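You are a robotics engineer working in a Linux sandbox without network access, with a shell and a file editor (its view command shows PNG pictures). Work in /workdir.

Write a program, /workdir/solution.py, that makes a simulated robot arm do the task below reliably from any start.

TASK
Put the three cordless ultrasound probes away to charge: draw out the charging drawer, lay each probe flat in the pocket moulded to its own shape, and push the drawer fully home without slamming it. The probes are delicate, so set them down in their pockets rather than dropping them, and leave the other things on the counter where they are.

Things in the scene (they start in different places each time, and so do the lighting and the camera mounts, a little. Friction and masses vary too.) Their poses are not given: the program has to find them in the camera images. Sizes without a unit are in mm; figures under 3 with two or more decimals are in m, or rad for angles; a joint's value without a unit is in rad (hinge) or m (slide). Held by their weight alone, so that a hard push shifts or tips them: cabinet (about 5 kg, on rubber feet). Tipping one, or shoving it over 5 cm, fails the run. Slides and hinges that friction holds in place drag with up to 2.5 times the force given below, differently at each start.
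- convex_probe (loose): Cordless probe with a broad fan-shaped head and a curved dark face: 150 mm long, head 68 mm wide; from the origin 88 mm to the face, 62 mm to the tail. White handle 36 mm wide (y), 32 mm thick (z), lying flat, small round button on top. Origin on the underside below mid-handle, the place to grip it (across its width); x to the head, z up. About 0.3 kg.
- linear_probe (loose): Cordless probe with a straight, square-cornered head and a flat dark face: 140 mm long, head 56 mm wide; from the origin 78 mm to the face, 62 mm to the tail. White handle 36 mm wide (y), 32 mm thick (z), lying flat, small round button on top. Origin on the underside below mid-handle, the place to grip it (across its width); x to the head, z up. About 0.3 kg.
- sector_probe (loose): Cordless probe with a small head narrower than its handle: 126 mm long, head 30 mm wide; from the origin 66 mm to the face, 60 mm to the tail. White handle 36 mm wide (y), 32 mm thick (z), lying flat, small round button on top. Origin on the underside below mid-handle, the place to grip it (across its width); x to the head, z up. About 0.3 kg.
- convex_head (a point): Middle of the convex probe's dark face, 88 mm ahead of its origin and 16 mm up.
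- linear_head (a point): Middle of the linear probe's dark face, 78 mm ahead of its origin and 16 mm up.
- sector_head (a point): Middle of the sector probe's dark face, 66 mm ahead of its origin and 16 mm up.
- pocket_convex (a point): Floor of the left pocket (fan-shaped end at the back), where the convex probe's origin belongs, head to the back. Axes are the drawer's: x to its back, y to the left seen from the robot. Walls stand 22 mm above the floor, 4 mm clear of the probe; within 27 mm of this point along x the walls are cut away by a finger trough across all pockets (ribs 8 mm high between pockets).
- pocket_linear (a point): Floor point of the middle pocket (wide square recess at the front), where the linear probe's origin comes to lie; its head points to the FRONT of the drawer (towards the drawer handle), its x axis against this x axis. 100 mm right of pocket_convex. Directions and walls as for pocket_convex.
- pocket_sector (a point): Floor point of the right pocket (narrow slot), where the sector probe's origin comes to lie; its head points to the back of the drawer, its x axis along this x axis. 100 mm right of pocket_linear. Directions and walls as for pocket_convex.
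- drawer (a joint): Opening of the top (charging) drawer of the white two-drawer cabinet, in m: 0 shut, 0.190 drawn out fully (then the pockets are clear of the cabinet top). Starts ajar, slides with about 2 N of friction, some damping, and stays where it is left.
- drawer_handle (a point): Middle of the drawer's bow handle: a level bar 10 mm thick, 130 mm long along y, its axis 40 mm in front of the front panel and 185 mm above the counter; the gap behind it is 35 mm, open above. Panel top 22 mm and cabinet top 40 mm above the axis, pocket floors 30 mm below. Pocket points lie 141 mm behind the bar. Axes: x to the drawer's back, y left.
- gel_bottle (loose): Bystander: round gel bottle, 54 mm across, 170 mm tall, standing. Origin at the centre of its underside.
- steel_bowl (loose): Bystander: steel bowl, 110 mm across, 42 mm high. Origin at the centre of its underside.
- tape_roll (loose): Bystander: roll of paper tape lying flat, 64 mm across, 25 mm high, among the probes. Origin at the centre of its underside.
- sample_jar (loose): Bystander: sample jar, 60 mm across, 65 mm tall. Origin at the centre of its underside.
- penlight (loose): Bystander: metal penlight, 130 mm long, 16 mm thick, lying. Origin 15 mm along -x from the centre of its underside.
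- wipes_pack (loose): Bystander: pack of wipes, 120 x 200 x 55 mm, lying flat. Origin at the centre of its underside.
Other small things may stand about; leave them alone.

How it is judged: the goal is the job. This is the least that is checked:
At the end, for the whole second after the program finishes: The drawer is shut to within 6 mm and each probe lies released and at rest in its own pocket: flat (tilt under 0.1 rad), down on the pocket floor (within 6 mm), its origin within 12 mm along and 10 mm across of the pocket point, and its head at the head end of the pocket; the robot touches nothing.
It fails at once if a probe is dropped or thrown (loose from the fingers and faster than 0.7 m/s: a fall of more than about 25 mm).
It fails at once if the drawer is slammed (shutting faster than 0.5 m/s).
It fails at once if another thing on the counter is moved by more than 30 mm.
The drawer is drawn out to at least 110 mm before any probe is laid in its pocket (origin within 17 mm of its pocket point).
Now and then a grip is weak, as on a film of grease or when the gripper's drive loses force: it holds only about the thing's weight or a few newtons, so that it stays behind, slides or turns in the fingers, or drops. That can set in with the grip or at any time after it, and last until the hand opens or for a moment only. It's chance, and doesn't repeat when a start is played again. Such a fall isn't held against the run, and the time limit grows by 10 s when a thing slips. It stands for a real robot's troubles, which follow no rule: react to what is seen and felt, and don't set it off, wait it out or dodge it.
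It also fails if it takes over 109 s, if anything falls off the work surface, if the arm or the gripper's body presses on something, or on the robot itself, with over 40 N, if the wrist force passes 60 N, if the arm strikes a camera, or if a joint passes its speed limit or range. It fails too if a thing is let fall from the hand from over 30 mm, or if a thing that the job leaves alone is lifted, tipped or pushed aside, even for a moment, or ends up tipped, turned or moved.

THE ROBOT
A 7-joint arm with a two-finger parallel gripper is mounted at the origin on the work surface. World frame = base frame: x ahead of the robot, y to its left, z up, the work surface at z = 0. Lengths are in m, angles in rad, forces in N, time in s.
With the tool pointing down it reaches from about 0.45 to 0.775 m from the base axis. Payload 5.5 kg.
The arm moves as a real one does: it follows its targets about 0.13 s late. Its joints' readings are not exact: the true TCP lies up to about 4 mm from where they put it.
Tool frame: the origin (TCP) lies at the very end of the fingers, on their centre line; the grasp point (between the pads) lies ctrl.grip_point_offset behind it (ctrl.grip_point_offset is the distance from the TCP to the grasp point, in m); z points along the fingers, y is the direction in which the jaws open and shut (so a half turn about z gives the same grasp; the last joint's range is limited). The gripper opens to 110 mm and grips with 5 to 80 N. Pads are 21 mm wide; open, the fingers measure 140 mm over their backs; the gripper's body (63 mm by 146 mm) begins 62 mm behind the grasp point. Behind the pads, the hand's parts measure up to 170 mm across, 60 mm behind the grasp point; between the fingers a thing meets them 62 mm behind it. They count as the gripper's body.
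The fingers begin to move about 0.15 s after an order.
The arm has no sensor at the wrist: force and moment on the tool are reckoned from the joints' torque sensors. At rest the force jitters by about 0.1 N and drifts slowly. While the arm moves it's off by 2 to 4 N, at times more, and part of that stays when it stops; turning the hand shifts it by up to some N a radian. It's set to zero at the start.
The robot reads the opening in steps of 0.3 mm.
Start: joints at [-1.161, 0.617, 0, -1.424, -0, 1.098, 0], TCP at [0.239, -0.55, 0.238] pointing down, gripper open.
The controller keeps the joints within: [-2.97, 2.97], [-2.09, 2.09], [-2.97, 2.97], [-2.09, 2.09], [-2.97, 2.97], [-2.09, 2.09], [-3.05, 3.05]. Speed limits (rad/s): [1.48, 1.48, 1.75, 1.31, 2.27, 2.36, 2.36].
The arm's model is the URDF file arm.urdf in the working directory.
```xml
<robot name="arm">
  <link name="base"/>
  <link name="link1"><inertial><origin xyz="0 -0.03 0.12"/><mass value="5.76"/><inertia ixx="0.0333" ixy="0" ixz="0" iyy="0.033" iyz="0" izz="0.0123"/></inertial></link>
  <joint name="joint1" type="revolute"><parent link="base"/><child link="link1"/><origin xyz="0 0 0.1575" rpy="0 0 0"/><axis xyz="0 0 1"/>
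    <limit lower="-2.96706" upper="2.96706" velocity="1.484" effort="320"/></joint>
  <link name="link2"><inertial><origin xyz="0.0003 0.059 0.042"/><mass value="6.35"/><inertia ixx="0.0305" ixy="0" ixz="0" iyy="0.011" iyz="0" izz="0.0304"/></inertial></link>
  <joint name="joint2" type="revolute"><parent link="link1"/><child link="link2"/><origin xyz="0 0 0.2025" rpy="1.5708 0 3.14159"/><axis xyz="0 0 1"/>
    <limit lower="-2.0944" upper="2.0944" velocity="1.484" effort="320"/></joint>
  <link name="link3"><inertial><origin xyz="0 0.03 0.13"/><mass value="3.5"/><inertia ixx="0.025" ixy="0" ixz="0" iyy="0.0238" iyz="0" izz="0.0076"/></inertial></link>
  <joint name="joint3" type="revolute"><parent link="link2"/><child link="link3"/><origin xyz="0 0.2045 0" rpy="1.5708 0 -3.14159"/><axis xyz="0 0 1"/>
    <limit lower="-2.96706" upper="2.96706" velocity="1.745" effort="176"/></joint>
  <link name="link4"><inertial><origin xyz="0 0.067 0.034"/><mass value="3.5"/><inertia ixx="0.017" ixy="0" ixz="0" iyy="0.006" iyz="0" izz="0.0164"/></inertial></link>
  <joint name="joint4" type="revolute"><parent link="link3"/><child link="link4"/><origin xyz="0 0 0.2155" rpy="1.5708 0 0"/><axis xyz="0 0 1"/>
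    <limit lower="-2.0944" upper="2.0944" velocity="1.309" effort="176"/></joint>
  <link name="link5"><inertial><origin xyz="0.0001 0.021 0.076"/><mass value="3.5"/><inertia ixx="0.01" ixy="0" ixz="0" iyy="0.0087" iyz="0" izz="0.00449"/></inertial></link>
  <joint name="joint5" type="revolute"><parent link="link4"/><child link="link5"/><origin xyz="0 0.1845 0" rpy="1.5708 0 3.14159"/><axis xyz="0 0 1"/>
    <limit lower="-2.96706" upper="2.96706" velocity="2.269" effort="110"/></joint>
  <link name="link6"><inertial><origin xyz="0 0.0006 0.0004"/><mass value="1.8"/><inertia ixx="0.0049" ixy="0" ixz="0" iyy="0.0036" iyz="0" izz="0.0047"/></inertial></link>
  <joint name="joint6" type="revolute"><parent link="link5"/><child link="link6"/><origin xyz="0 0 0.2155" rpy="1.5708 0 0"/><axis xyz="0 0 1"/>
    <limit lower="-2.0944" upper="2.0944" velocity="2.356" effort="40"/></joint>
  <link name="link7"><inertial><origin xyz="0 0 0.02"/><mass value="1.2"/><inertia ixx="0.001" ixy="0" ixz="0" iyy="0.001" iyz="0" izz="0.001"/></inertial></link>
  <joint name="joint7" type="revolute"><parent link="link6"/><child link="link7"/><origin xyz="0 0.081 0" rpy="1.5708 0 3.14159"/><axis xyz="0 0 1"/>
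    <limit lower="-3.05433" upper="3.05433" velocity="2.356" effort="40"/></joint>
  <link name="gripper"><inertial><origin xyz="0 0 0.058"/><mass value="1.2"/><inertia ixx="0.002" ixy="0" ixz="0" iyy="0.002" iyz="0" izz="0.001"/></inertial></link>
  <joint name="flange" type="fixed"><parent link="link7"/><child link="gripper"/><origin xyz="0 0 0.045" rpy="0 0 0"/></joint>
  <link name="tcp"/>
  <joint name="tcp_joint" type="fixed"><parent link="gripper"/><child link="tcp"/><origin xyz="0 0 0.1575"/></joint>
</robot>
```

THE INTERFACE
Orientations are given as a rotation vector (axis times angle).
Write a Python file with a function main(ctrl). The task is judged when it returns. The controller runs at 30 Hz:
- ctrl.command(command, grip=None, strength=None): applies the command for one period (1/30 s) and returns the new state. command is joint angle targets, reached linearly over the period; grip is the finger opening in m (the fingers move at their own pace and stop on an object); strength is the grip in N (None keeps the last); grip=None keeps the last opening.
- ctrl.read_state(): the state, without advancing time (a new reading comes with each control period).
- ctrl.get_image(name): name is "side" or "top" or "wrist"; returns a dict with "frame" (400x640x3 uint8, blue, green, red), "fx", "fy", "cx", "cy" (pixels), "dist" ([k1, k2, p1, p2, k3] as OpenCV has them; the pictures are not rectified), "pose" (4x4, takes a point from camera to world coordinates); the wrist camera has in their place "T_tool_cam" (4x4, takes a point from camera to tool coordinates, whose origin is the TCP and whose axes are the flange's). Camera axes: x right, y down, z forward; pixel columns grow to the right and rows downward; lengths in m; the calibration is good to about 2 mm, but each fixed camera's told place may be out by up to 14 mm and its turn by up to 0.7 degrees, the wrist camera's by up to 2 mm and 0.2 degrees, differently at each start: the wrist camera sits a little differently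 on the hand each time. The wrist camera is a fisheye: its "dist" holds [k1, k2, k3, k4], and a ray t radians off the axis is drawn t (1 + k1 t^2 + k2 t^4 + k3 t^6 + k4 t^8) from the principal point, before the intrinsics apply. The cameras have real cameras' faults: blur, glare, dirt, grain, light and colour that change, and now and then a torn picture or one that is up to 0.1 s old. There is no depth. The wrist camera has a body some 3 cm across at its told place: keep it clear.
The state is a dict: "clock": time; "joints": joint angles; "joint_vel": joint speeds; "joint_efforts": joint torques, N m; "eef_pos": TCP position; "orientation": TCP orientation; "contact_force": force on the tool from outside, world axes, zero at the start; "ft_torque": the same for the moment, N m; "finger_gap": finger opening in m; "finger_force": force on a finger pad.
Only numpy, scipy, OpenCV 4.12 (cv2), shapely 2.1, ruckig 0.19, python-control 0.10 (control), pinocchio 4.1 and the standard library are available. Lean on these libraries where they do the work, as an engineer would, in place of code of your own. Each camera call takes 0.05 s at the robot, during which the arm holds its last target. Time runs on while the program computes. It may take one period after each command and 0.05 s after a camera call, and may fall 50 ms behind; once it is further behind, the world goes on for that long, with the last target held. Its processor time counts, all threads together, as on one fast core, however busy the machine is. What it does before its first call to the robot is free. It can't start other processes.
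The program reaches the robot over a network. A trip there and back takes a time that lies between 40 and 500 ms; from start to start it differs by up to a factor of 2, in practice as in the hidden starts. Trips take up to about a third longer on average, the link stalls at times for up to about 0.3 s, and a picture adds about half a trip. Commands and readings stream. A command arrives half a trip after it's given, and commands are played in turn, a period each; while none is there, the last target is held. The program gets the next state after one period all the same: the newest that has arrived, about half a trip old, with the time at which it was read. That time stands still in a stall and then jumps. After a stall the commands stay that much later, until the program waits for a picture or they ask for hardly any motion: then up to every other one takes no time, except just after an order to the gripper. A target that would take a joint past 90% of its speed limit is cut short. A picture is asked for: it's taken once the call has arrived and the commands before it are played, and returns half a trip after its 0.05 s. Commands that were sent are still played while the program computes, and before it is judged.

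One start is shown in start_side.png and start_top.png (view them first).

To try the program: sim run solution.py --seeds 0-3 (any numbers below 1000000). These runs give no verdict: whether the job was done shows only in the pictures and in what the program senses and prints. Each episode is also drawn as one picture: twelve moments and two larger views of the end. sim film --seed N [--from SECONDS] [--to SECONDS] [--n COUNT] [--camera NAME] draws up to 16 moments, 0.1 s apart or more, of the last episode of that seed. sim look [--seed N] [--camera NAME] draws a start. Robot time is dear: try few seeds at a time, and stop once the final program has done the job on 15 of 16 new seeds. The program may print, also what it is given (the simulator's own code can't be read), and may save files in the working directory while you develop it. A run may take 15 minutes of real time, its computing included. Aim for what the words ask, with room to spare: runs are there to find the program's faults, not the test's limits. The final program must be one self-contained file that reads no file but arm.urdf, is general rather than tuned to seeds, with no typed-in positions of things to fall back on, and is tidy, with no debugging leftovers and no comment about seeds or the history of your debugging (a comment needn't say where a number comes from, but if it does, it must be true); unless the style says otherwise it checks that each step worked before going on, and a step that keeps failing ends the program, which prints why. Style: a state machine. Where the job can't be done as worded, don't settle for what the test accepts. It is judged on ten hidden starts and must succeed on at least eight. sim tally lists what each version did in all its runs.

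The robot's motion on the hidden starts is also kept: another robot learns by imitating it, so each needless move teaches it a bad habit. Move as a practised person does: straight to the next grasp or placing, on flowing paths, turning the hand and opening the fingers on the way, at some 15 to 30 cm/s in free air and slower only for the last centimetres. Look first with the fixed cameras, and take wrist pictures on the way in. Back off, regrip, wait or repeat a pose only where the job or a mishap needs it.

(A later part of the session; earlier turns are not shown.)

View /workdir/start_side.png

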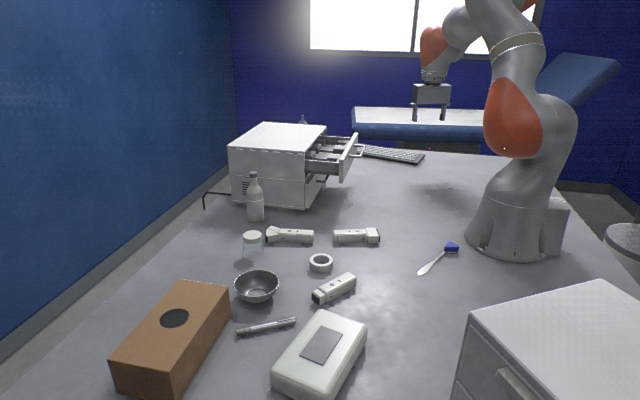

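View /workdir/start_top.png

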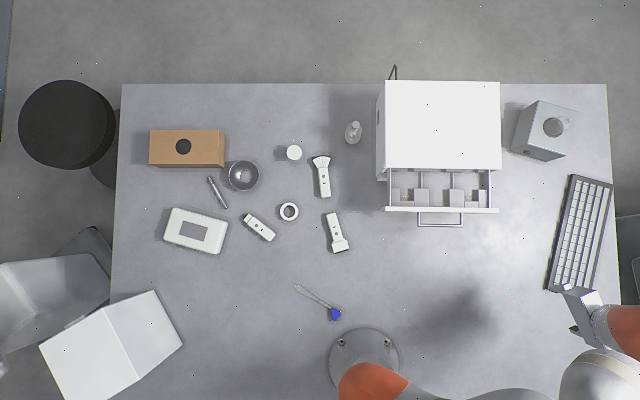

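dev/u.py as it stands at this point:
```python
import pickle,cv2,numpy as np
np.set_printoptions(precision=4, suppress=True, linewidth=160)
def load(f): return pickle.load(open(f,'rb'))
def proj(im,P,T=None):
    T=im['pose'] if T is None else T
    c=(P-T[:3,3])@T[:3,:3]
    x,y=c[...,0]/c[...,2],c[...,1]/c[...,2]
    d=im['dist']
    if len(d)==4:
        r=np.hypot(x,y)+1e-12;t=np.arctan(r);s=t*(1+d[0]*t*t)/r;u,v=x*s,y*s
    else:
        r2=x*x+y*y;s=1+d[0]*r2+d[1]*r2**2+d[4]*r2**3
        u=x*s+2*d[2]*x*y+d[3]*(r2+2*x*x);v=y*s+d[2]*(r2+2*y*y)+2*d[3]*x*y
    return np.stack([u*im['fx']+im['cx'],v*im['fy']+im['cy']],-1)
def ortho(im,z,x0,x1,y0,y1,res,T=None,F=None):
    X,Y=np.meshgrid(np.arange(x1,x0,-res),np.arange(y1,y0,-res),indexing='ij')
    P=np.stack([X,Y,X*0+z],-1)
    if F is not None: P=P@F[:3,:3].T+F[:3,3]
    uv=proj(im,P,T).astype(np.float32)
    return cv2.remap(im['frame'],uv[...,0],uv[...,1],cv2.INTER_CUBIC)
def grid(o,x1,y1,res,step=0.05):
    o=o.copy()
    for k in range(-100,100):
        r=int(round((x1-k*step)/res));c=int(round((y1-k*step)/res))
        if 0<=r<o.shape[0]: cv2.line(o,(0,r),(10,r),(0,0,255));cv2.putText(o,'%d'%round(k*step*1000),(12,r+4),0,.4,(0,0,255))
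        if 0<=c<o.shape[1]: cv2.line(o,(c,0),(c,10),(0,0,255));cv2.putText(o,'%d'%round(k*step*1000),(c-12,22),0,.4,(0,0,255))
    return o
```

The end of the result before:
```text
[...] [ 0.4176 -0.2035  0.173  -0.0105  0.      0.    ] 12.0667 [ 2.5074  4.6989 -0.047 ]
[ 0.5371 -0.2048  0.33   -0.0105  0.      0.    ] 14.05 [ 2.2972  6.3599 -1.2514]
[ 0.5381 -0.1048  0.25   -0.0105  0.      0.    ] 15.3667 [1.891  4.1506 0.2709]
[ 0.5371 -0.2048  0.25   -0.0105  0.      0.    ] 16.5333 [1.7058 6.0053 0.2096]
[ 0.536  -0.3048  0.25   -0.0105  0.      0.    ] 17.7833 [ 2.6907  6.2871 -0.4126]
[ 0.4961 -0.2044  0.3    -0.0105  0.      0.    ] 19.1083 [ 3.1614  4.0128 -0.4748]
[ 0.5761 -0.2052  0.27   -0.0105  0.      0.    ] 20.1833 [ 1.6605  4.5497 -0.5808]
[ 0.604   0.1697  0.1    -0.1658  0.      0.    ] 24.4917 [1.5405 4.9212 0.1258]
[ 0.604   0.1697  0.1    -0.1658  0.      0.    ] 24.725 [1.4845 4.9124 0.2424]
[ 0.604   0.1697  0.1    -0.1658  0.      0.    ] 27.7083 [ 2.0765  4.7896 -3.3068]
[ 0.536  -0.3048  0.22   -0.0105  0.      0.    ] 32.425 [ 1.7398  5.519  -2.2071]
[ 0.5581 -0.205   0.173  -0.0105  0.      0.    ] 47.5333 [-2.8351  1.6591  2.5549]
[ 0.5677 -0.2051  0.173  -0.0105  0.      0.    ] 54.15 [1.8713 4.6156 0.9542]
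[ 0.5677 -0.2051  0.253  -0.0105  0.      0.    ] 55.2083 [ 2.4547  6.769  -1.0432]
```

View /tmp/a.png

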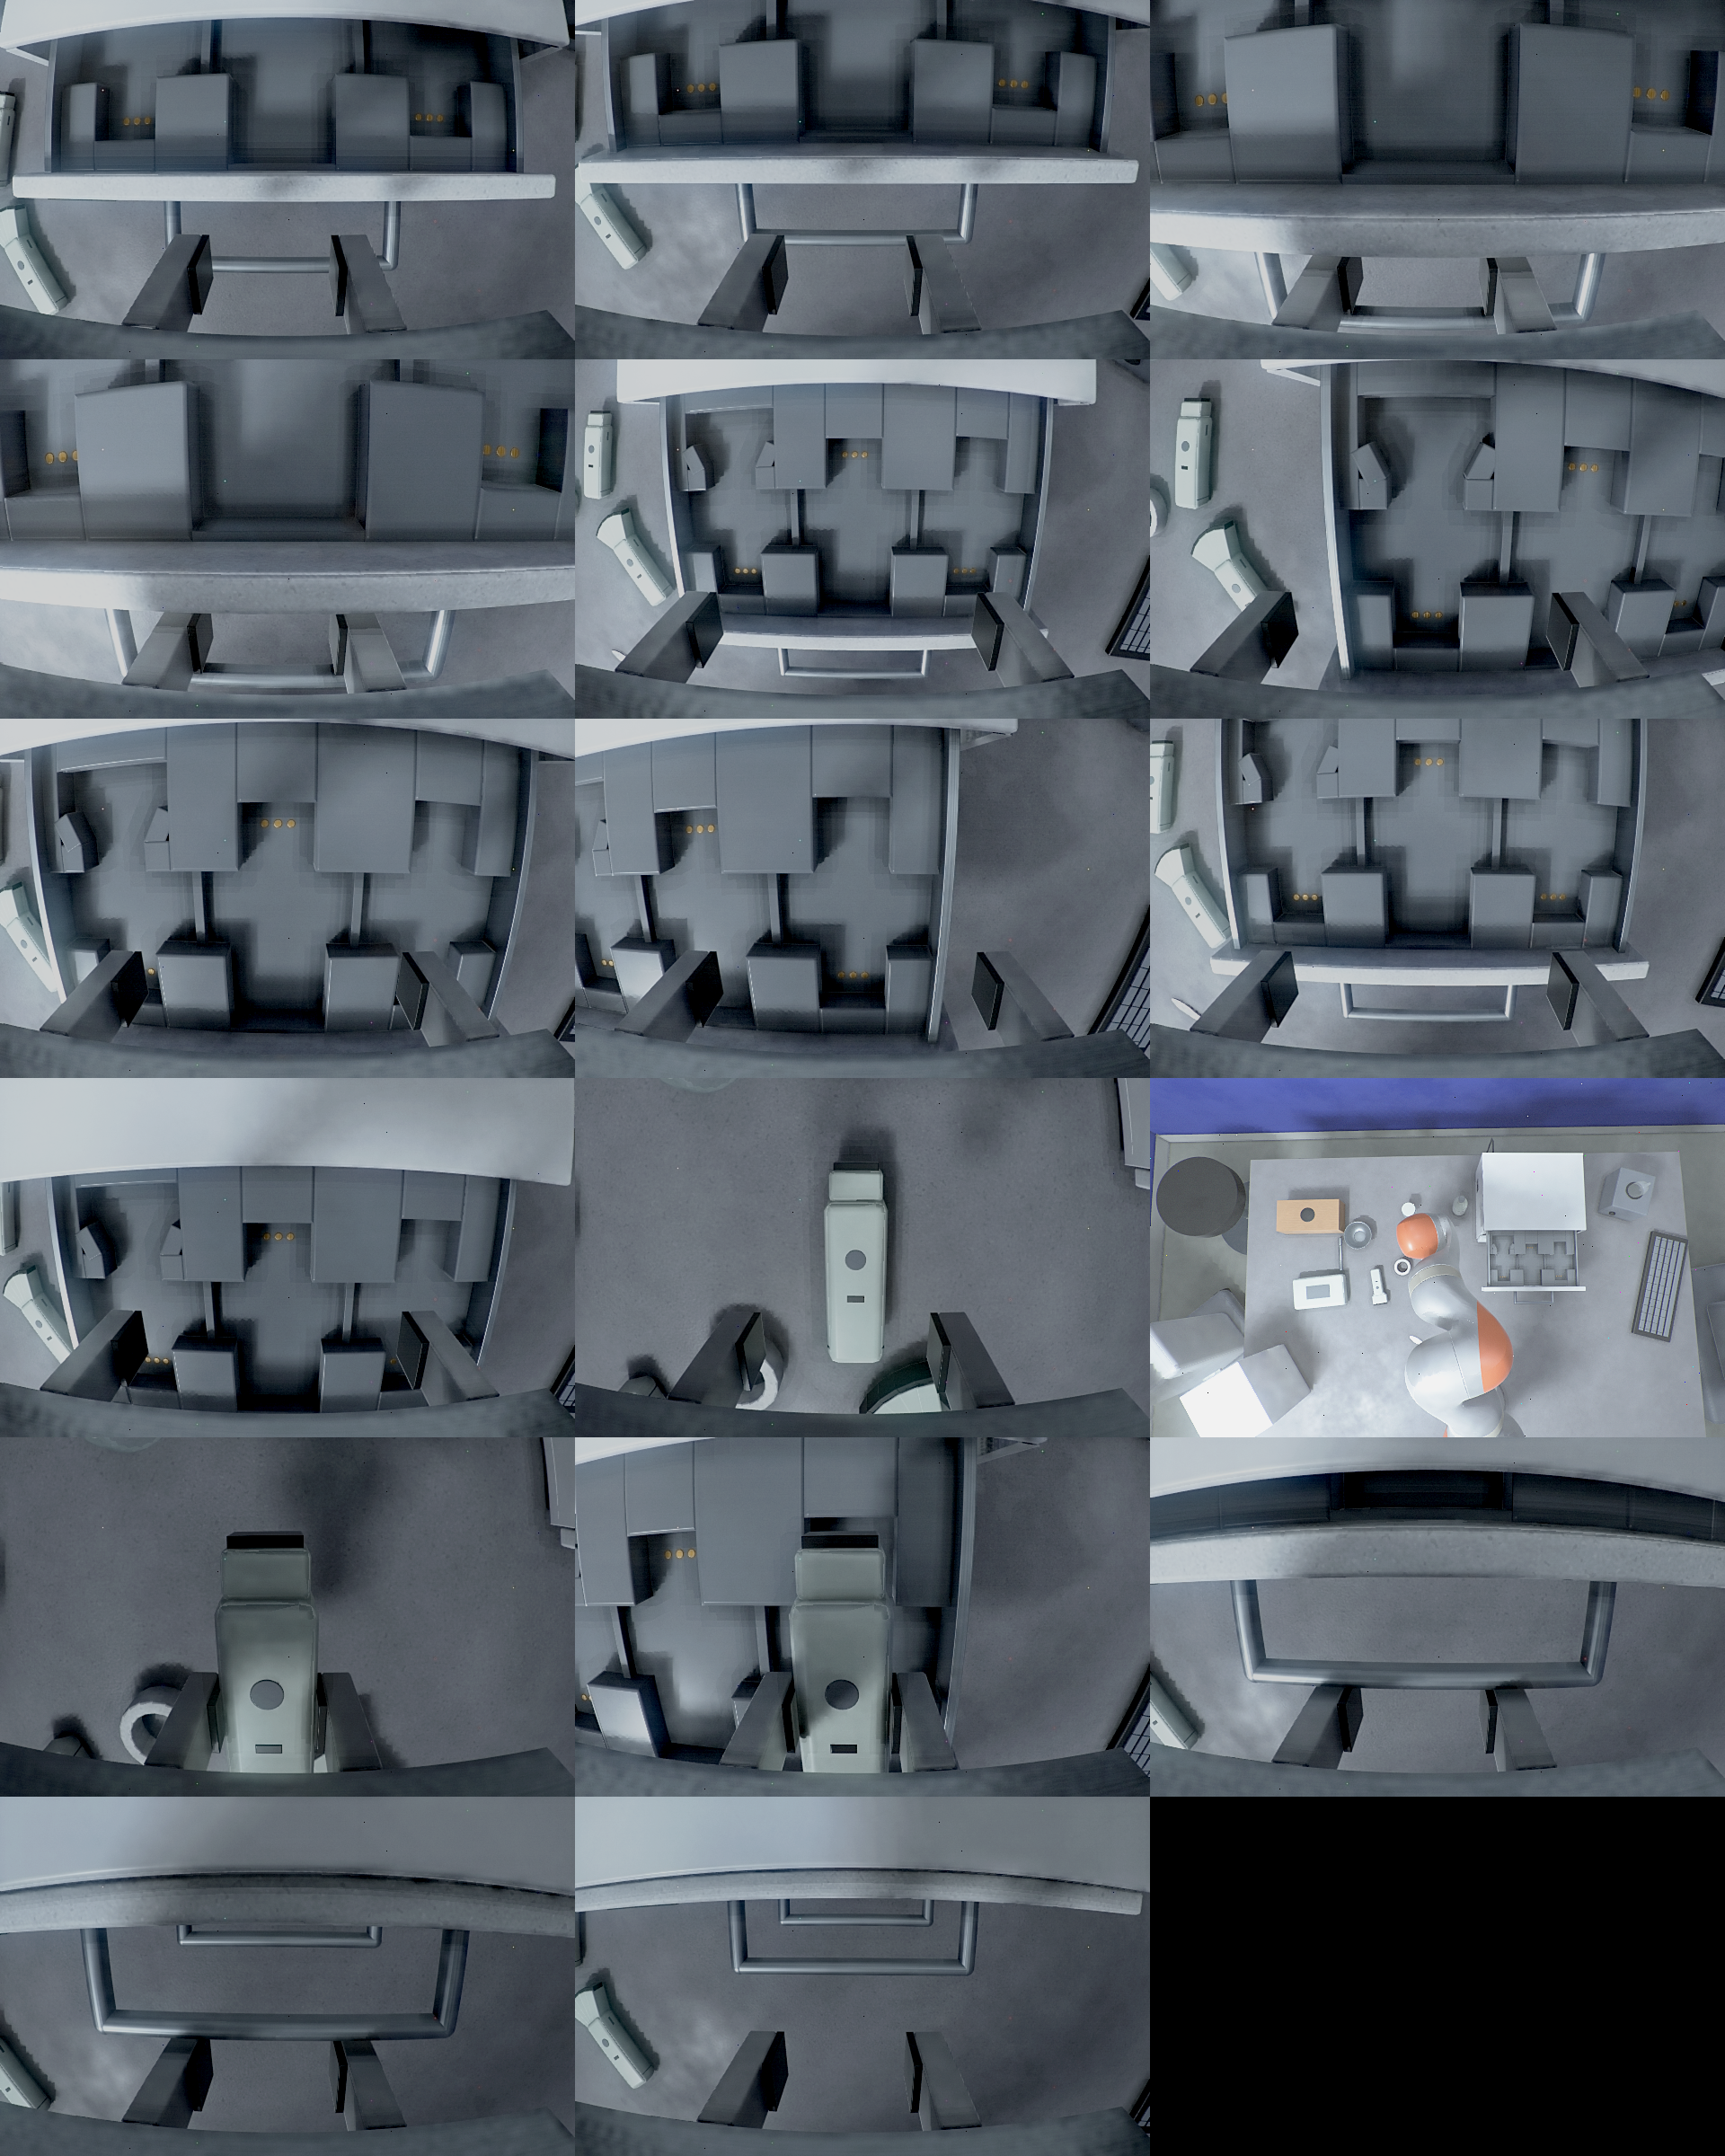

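```bash
cd /workdir/dev; python3 - <<'E'
from u import *
p,l=load('../data/ex2.pkl')
def show(a,b,k=2):
    for c,s in [x for x in l if a<=x[1]['clock']<=b][::k]: print('%.2f'%s['clock'],c[:3]*1e3,s['eef_pos']*1e3,s['contact_force'].round(1),s['ft_torque'].round(2),round(s['finger_gap']*1e3,1),round(s['finger_force'],1))
show(5.4,7,3);print();show(10.5,12.1);print();show(25.5,27.7);print();show(38,40.8);print();show(52.7,54.1)
def g(o): return (255*(o/255.)**.6).astype(np.uint8)
a=np.radians(-.6);F=np.eye(4);F[:2,:2]=[[np.cos(a),-np.sin(a)],[np.sin(a),np.cos(a)]];F[:3,3]=[.3975,-.2034,0]
o=[grid(g(ortho(p[i],z,-.02,.27,-.19,.19,.0004,F=F)),.27,.19,.0004,.02)[:720,:950] for i,z in [(4,.177),(8,.177),(4,.155),(6,.177)]]
cv2.imwrite('/tmp/a.png',np.vstack([np.hstack(o[:2]),np.hstack(o[2:])]))
E
```

View /tmp/a.png

```text
5.42 [ 530.2725 -204.728   173.    ] [ 530.497  -204.7292  173.0178] [2.5 6.2 1.5] [ 0.19  0.06 -0.55] 49.8 0.0
5.52 [ 527.4629 -204.6986  173.    ] [ 530.5001 -204.7338  173.0073] [2.5 6.1 1.6] [ 0.2   0.05 -0.56] 49.8 0.0
5.62 [ 519.9408 -204.6198  173.    ] [ 530.3208 -204.7727  173.0012] [2.6 6.1 1.5] [ 0.19  0.04 -0.55] 49.8 0.0
5.72 [ 507.4944 -204.4895  173.    ] [ 528.6786 -204.6773  172.9535] [3.  6.1 1.3] [ 0.19  0.01 -0.54] 49.8 0.0
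5.83 [ 491.3301 -204.3202  173.    ] [ 523.4993 -204.645   173.0354] [ 7.7  6.2 -1.6] [ 0.22 -0.88 -0.6 ] 49.8 2.1
5.92 [ 473.5409 -204.1339  173.    ] [ 514.6612 -204.5528  173.0294] [ 8.9  6.9 -3.4] [ 0.21 -1.26 -0.68] 49.8 3.1
6.03 [ 456.574  -203.9562  173.    ] [ 501.4148 -204.4334  173.0171] [ 9.2  6.1 -5. ] [ 0.23 -1.35 -0.59] 49.8 3.2
6.12 [ 442.6996 -203.8109  173.    ] [ 485.5594 -204.2816  173.0087] [ 9.   7.2 -6.4] [ 0.28 -1.38 -0.65] 50.2 3.2
6.21 [ 433.4786 -203.7143  173.    ] [ 471.2985 -204.1456  172.9963] [ 7.1  7.5 -6.8] [ 0.32 -1.25 -0.63] 50.2 3.1
6.33 [ 429.231  -203.6699  173.    ] [ 452.8589 -203.9585  172.9995] [ 6.1  8.1 -6.8] [ 0.32 -1.12 -0.68] 50.2 2.8
6.43 [ 428.5044 -203.6623  173.    ] [ 439.9056 -203.8126  173.0051] [ 5.6  7.7 -5.8] [ 0.26 -0.98 -0.66] 50.2 2.4
6.53 [ 428.5044 -203.6623  173.    ] [ 433.163  -203.7283  173.0028] [ 6.5  6.3 -5. ] [ 0.19 -0.89 -0.63] 50.2 2.2
6.62 [ 428.5044 -203.6623  173.    ] [ 429.9278 -203.6939  173.015 ] [ 7.2  6.7 -4.8] [ 0.16 -0.9  -0.67] 50.2 2.1
6.70 [ 428.5044 -203.6623  173.    ] [ 429.1479 -203.6866  173.0088] [ 7.3  6.4 -4.2] [ 0.1  -0.9  -0.67] 50.2 2.1
6.82 [ 428.5044 -203.6623  173.    ] [ 428.8315 -203.6756  173.0013] [ 7.7  6.4 -4.1] [ 0.09 -0.92 -0.69] 50.2 2.1
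6.90 [ 428.1044 -203.6581  173.    ] [ 428.7831 -203.6751  172.9982] [ 7.7  6.4 -4.1] [ 0.09 -0.93 -0.69] 50.2 2.1

10.53 [ 413.7052 -203.5073  173.    ] [ 415.0573 -203.5236  172.9809] [ 6.9  6.  -3.6] [ 0.12 -0.83 -0.63] 50.2 2.1
10.57 [ 413.4385 -203.5045  173.    ] [ 414.8933 -203.5185  172.9808] [ 7.   6.  -3.8] [ 0.11 -0.83 -0.63] 50.2 2.1
10.64 [ 413.1719 -203.5017  173.    ] [ 414.5922 -203.5167  172.9808] [ 7.1  5.9 -3.9] [ 0.11 -0.85 -0.63] 50.2 2.1
10.73 [ 412.9052 -203.4989  173.    ] [ 414.2235 -203.5118  172.9802] [ 7.3  5.8 -3.9] [ 0.1  -0.86 -0.63] 50.2 2.1
10.79 [ 412.6386 -203.4961  173.    ] [ 413.9893 -203.5114  172.9791] [ 7.3  5.8 -3.7] [ 0.1  -0.85 -0.63] 50.2 2.1
10.86 [ 412.3719 -203.4933  173.    ] [ 413.7311 -203.5088  172.9807] [ 8.7  6.1 -4.6] [ 0.12 -1.12 -0.66] 50.2 2.8
10.91 [ 412.1053 -203.4905  173.    ] [ 413.668  -203.5229  173.0009] [11.1  6.2 -5.7] [ 0.14 -1.54 -0.67] 50.2 3.9
10.99 [ 411.8386 -203.4877  173.    ] [ 413.5796 -203.5334  173.0348] [14.7  6.5 -7.7] [ 0.2  -2.24 -0.71] 50.2 5.7
11.04 [ 411.572  -203.4849  173.    ] [ 413.5268 -203.5376  173.055 ] [16.8  6.7 -9. ] [ 0.23 -2.66 -0.73] 50.2 6.7
11.12 [ 411.7116 -203.4864  173.    ] [ 413.4425 -203.5476  173.0907] [ 20.5   7.  -11.1] [ 0.28 -3.38 -0.75] 50.2 8.5
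11.19 [ 412.4401 -203.494   173.    ] [ 413.264  -203.5731  173.1033] [ 20.    5.8 -11. ] [ 0.08 -3.28 -0.72] 50.2 8.3
11.26 [ 413.7792 -203.508   173.    ] [ 412.9987 -203.6054  173.1063] [ 19.9   5.2 -11.2] [ 0.01 -3.29 -0.67] 50.2 8.3
11.31 [ 415.3645 -203.5247  173.    ] [ 412.857  -203.6175  173.1047] [ 19.5   5.  -11.3] [-0.01 -3.25 -0.66] 50.2 8.2
11.40 [ 416.7035 -203.5387  173.    ] [ 412.9465 -203.5513  173.0835] [14.9  5.3 -8.6] [ 0.04 -2.32 -0.65] 50.2 5.8
11.47 [ 417.4321 -203.5463  173.    ] [ 413.2206 -203.5254  173.0179] [ 5.   5.1 -1.1] [ 0.07 -0.36 -0.55] 50.2 0.9
11.53 [ 417.5717 -203.5478  173.    ] [ 413.8549 -203.5028  172.9959] [3.1 5.1 0.7] [ 0.15 -0.01 -0.49] 49.8 0.0
11.56 [ 417.5717 -203.5478  173.    ] [ 414.4911 -203.5166  172.9993] [3.  5.4 0.7] [ 0.16 -0.02 -0.51] 49.8 0.0
11.66 [ 417.5717 -203.5478  173.    ] [ 416.3331 -203.5363  173.0034] [3.  5.1 0.4] [ 0.14 -0.06 -0.47] 49.8 0.0
11.73 [ 417.5717 -203.5478  173.    ] [ 417.1162 -203.5425  173.001 ] [ 2.9  5.1 -0.1] [ 0.13 -0.08 -0.47] 49.8 0.0
11.78 [ 417.5717 -203.5478  173.    ] [ 417.3533 -203.5426  172.9983] [ 2.6  5.  -0.2] [ 0.13 -0.08 -0.47] 49.8 0.0
12.10 [ 417.5717 -203.5478  173.214 ] [ 417.573  -203.5503  173.0029] [ 2.5  4.9 -0.1] [ 0.12 -0.07 -0.44] 49.8 0.0

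25.53 [604.     169.7     14.0034] [604.1015 169.7314  42.4179] [ 2.8  4.9 -0.9] [ 0.12 -0.08 -0.47] 69.8 0.0
25.59 [604.     169.7     13.0418] [604.027  169.7094  33.5622] [ 2.8  5.4 -0.5] [ 0.16 -0.05 -0.51] 69.8 0.0
25.66 [604.  169.7  13. ] [603.9816 169.7016  25.2957] [ 2.8  4.9 -1. ] [ 0.13 -0.08 -0.48] 69.8 0.0
25.71 [604.  169.7  13. ] [603.9034 169.6788  20.5182] [ 3.8  5.9 -1.1] [ 0.16 -0.09 -0.58] 69.8 0.0
25.78 [604.  169.7  13. ] [603.8503 169.6629  15.974 ] [ 3.4  5.4 -0.4] [ 0.16 -0.05 -0.54] 69.8 0.0
25.82 [604.  169.7  13. ] [603.8569 169.6651  14.6242] [ 3.   5.7 -0.3] [ 0.17 -0.03 -0.54] 69.8 0.0
25.93 [604.  169.7  13. ] [603.9318 169.6871  13.3465] [3.  5.8 0.1] [ 0.16 -0.06 -0.55] 67.1 0.0
25.99 [604.  169.7  13. ] [603.9699 169.6939  13.1254] [3.2 5.6 0.3] [ 0.16 -0.07 -0.54] 47.1 0.0
26.06 [604.  169.7  13. ] [603.9889 169.6901  13.0604] [2.9 4.5 2. ] [-0.09  0.02 -0.52] 35.9 30.0
26.12 [604.  169.7  13. ] [603.9917 169.6877  13.0617] [2.4 5.  2.4] [ 0.04  0.09 -0.52] 35.9 30.0
26.19 [604.  169.7  13. ] [603.9943 169.6844  13.0597] [2.2 4.9 2.5] [ 0.03  0.11 -0.52] 35.9 30.0
26.26 [604.  169.7  13. ] [603.9949 169.6875  13.0612] [2.3 5.  2.6] [ 0.03  0.11 -0.52] 35.9 30.0
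26.32 [604.  169.7  13. ] [603.994  169.6856  13.0601] [2.3 5.  2.7] [ 0.03  0.12 -0.52] 35.9 30.0
26.38 [604.  169.7  13. ] [603.9939 169.6875  13.0589] [2.2 4.9 2.8] [ 0.03  0.12 -0.52] 35.9 30.0
26.43 [604.  169.7  13. ] [603.9925 169.6837  13.0604] [2.2 4.9 2.7] [ 0.02  0.11 -0.52] 35.9 30.0
26.53 [604.  169.7  13. ] [603.9928 169.6839  13.0587] [2.1 4.8 2.7] [ 0.03  0.12 -0.52] 35.9 30.0
26.59 [604.  169.7  13. ] [603.99   169.6832  13.0566] [2.1 5.  2.8] [ 0.03  0.11 -0.51] 35.9 30.0
26.67 [604.    169.7    13.193] [603.9914 169.6829  13.0593] [2.2 4.9 2.8] [ 0.02  0.13 -0.51] 35.9 30.0
26.73 [604.     169.7     17.2429] [603.9914 169.6821  13.06  ] [2.2 4.9 2.7] [ 0.03  0.12 -0.51] 35.9 30.0
26.78 [604.     169.7     28.6605] [603.9883 169.6827  13.0576] [2.1 5.  2.8] [ 0.02  0.13 -0.52] 35.9 30.0
26.80 [604.     169.7     46.4104] [603.9866 169.6861  13.0592] [2.1 4.8 2.8] [ 0.02  0.13 -0.52] 35.9 30.0
26.80 [604.     169.7     66.5896] [603.9866 169.6861  13.0592] [2.1 4.8 2.8] [ 0.02  0.13 -0.52] 35.9 30.0
26.98 [604.     169.7     84.3395] [603.7783 169.6417  17.343 ] [ 2.2  5.2 -3.1] [ 0.08 -0.17 -0.48] 35.9 30.0
27.05 [604.     169.7     95.7571] [603.9879 169.6956  20.302 ] [ 3.   5.4 -4.9] [ 0.12 -0.18 -0.5 ] 35.9 30.0
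27.13 [604.    169.7    99.807] [603.5553 169.5903  28.2036] [ 2.6  3.9 -8.2] [ 0.05 -0.16 -0.41] 35.9 30.0
27.18 [604.  169.7 100. ] [603.5697 169.5901  36.1949] [ 2.3  4.2 -6.4] [ 0.08 -0.11 -0.41] 35.9 30.0
27.27 [604.  169.7 100. ] [603.9743 169.6966  59.4557] [ 2.5  5.2 -3.9] [ 0.08 -0.19 -0.48] 35.9 30.0
27.32 [604.  169.7 100. ] [604.2393 169.7654  74.3411] [ 2.6  4.9 -0.6] [ 0.11 -0.11 -0.45] 35.9 30.0
27.40 [604.  169.7 100. ] [604.4174 169.8074  88.7989] [ 2.4  6.  -0.4] [ 0.1  -0.18 -0.52] 35.9 30.0
27.46 [604.  169.7 100. ] [604.3939 169.7999  95.0473] [ 2.2  4.8 -1.2] [ 0.08 -0.18 -0.44] 35.9 30.0

38.00 [604.  169.7  16. ] [603.9129 169.6781  17.3135] [ 2.6  5.3 -2.7] [ 0.14 -0.07 -0.49] 35.9 30.0
38.05 [604.  169.7  16. ] [603.8973 169.6749  16.7346] [ 2.7  5.6 -2.7] [ 0.15 -0.08 -0.51] 35.9 30.0
38.13 [604.  169.7  16. ] [603.8894 169.6721  16.1669] [ 2.8  5.4 -2.8] [ 0.14 -0.08 -0.51] 35.9 7.0
38.20 [604.  169.7  16. ] [603.8956 169.6719  15.9961] [ 2.8  5.4 -2.7] [ 0.14 -0.08 -0.51] 35.9 7.0
38.27 [604.     169.7     15.9889] [603.9052 169.6721  15.9325] [ 3.   5.4 -2.7] [ 0.13 -0.09 -0.51] 35.9 7.0
38.33 [604.     169.7     15.7562] [603.9103 169.678   15.9167] [ 2.8  5.4 -2.6] [ 0.13 -0.09 -0.51] 35.9 7.0
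38.39 [604.  169.7  15.1] [603.9073 169.6769  15.906 ] [ 2.9  5.3 -2.6] [ 0.13 -0.09 -0.5 ] 35.9 7.0
38.43 [604.     169.7     14.0799] [603.9086 169.6776  15.9022] [ 2.9  5.2 -2.7] [ 0.14 -0.08 -0.5 ] 35.9 7.0
38.52 [604.     169.7     12.9201] [603.9207 169.6766  15.8126] [ 2.8  5.3 -2.5] [ 0.14 -0.08 -0.5 ] 35.9 7.0
38.60 [604.  169.7  11.9] [603.9348 169.6807  15.4232] [ 2.8  5.5 -2.5] [ 0.14 -0.09 -0.52] 35.9 7.0
38.65 [604.     169.7     11.2438] [603.9343 169.6805  14.9336] [ 3.3  5.5 -2.4] [ 0.15 -0.08 -0.54] 35.9 7.0
38.74 [604.     169.7     11.0111] [603.9295 169.6789  13.8108] [ 3.   5.5 -2.2] [ 0.16 -0.06 -0.53] 35.9 7.0
38.79 [604.  169.7  11. ] [603.9209 169.6769  13.0726] [2.8 5.4 0.2] [ 0.14 -0.05 -0.52] 35.9 7.0
38.86 [604.  169.7  11. ] [604.0718 169.6951  12.5024] [-0.   3.9 13.7] [-0.17  0.54 -0.46] 35.9 7.0
38.92 [604.  169.7  11. ] [604.1656 169.6828  12.0005] [ 0.6  3.7 13.7] [-0.2   0.42 -0.45] 35.9 7.0
38.92 [604.  169.7  11. ] [604.1656 169.6828  12.0005] [ 0.6  3.7 13.7] [-0.2   0.42 -0.45] 35.9 7.0
38.92 [604.  169.7  11. ] [604.1656 169.6828  12.0005] [ 0.6  3.7 13.7] [-0.2   0.42 -0.45] 35.9 7.0
38.92 [604.  169.7  11. ] [604.1656 169.6828  12.0005] [ 0.6  3.7 13.7] [-0.2   0.42 -0.45] 35.9 7.0
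39.20 [604.  169.7  11. ] [604.2489 169.6715  11.443 ] [ 0.5  3.6 14.9] [-0.23  0.44 -0.46] 35.9 7.0
39.26 [604.  169.7  11. ] [604.2475 169.6714  11.4423] [ 0.7  3.7 15. ] [-0.23  0.46 -0.46] 35.9 7.0
39.33 [604.  169.7  11. ] [604.2483 169.6727  11.4427] [ 0.6  3.6 15. ] [-0.23  0.46 -0.46] 35.9 7.0
39.40 [604.  169.7  11. ] [604.2497 169.6699  11.443 ] [ 0.6  3.6 15.1] [-0.23  0.46 -0.46] 35.9 7.0
39.46 [604.  169.7  11. ] [604.2493 169.6702  11.443 ] [ 0.5  3.5 15. ] [-0.23  0.47 -0.46] 35.9 7.0
39.52 [604.  169.7  11. ] [604.2501 169.6712  11.4434] [ 0.5  3.5 15.1] [-0.24  0.46 -0.46] 35.9 7.0
39.61 [604.  169.7  11. ] [604.2482 169.6723  11.4435] [ 0.5  3.6 15. ] [-0.23  0.47 -0.45] 35.9 7.0
39.66 [604.  169.7  11. ] [604.256  169.6721  11.4389] [5.1 5.9 1.8] [ 0.21 -0.23 -0.53] 36.6 0.0
39.73 [604.  169.7  11. ] [604.0633 169.7028  11.0996] [3.  5.5 0.3] [ 0.16 -0.04 -0.51] 46.1 0.0
39.78 [604.  169.7  11. ] [604.0075 169.7055  11.0203] [2.9 5.5 0.3] [ 0.15 -0.06 -0.52] 48.8 0.0
39.83 [604.  169.7  11. ] [604.0029 169.7006  11.007 ] [2.9 5.5 0.3] [ 0.15 -0.06 -0.53] 49.5 0.0
39.85 [604.  169.7  11. ] [604.0012 169.7008  11.006 ] [3.  5.5 0.3] [ 0.15 -0.05 -0.53] 49.8 0.0
40.00 [604.  169.7  11. ] [604.0027 169.702   11.0025] [2.9 5.6 0.3] [ 0.16 -0.05 -0.52] 49.8 0.0
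40.07 [604.  169.7  11. ] [604.0013 169.7014  11.0022] [3.  5.5 0.4] [ 0.15 -0.06 -0.51] 49.8 0.0
40.14 [604.     169.7     11.1798] [604.0005 169.702   11.0005] [2.9 5.4 0.3] [ 0.15 -0.05 -0.52] 49.8 0.0
40.17 [604.     169.7     12.3456] [604.     169.6999  10.9994] [2.9 5.5 0.3] [ 0.15 -0.06 -0.52] 49.8 0.0
40.26 [604.    169.7    15.239] [603.9974 169.7008  11.0046] [2.8 5.5 0.4] [ 0.15 -0.06 -0.51] 49.8 0.0
40.33 [604.     169.7     20.3577] [603.9754 169.6961  11.1685] [ 2.7  5.5 -0.1] [ 0.15 -0.07 -0.52] 49.8 0.0
40.38 [604.     169.7     27.9804] [603.9547 169.6879  11.6691] [2.6 5.8 0.1] [ 0.17 -0.04 -0.54] 49.8 0.0
40.47 [604.     169.7     38.1921] [603.912  169.682   13.7763] [ 2.9  5.6 -1. ] [ 0.14 -0.08 -0.52] 49.8 0.0
40.52 [604.     169.7     50.9089] [603.8781 169.6696  16.8171] [ 2.9  5.6 -1.6] [ 0.13 -0.11 -0.53] 49.8 0.0
40.59 [604.    169.7    65.903] [603.8628 169.6658  22.3589] [ 3.1  5.5 -1.6] [ 0.13 -0.1  -0.54] 49.8 0.0
40.67 [604.    169.7    82.828] [603.8785 169.6732  31.508 ] [ 2.8  5.3 -1.2] [ 0.15 -0.07 -0.51] 49.8 0.0
40.73 [604.     169.7    101.2434] [603.9237 169.6841  42.2902] [ 2.1  5.  -2.5] [ 0.09 -0.14 -0.46] 49.8 0.0

52.83 [ 572.7631 -205.173   173.    ] [ 571.4322 -205.5357  173.0447] [-3.7  0.9  4.5] [-0.72  1.04 -0.67] 50.2 2.8
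52.90 [ 572.9631 -205.1751  173.    ] [ 571.4802 -205.5493  173.0364] [-4.9  1.3  5.1] [-0.71  1.25 -0.7 ] 50.2 3.3
52.96 [ 573.1631 -205.1772  173.    ] [ 571.5094 -205.5584  173.0314] [-5.8  1.2  5.6] [-0.71  1.39 -0.73] 50.2 3.7
53.02 [ 573.3631 -205.1793  173.    ] [ 571.5673 -205.5644  173.0255] [-7.3  1.3  6.4] [-0.72  1.66 -0.78] 50.2 4.5
53.11 [ 573.5631 -205.1814  173.    ] [ 571.6561 -205.5767  173.0157] [-9.5  1.5  7.8] [-0.74  2.09 -0.86] 50.2 5.6
53.16 [ 573.6435 -205.1822  173.    ] [ 571.7081 -205.5859  173.0099] [-11.1   1.8   8.8] [-0.74  2.36 -0.91] 50.2 6.4
53.23 [ 573.2462 -205.178   173.    ] [ 571.7797 -205.5943  173.0015] [-13.    2.    9.8] [-0.74  2.72 -0.99] 50.2 7.4
53.30 [ 572.185  -205.1669  173.    ] [ 571.859  -205.6023  172.9898] [-15.3   2.2  11.2] [-0.75  3.15 -1.05] 50.2 8.5
53.35 [ 570.6633 -205.151   173.    ] [ 571.9134 -205.6137  172.9874] [-16.8   2.4  12.2] [-0.75  3.44 -1.11] 50.2 9.3
53.43 [ 569.1415 -205.1351  173.    ] [ 571.9987 -205.6205  172.9792] [-19.8   2.6  13.7] [-0.74  3.93 -1.18] 50.2 10.7
53.48 [ 568.0803 -205.1239  173.    ] [ 572.0444 -205.6241  172.9729] [-21.4   2.9  14.8] [-0.73  4.23 -1.2 ] 50.2 11.5
53.57 [ 567.683  -205.1198  173.    ] [ 572.025  -205.6554  172.9735] [-19.6   2.7  13.9] [-0.73  3.94 -1.17] 50.2 10.7
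53.63 [ 567.6634 -205.1196  173.    ] [ 571.7897 -205.683   172.9953] [-12.7   1.6   9.9] [-0.82  2.65 -0.97] 50.2 7.2
53.70 [ 567.6634 -205.1196  173.    ] [ 571.3552 -205.6286  173.0398] [-1.9  1.7  3.6] [-0.5   0.66 -0.59] 50.2 1.7
53.77 [ 567.6634 -205.1196  173.    ] [ 570.5144 -205.2652  173.0162] [1.7 5.1 1.2] [ 0.17  0.03 -0.42] 50.2 0.0
53.78 [ 567.6634 -205.1196  173.    ] [ 570.2081 -205.2128  173.0113] [1.6 4.9 1.2] [ 0.16  0.05 -0.41] 50.2 0.0
53.90 [ 567.6634 -205.1196  173.    ] [ 568.3961 -205.1365  173.0062] [1.5 4.5 1.2] [ 0.14  0.07 -0.4 ] 49.8 0.0
```

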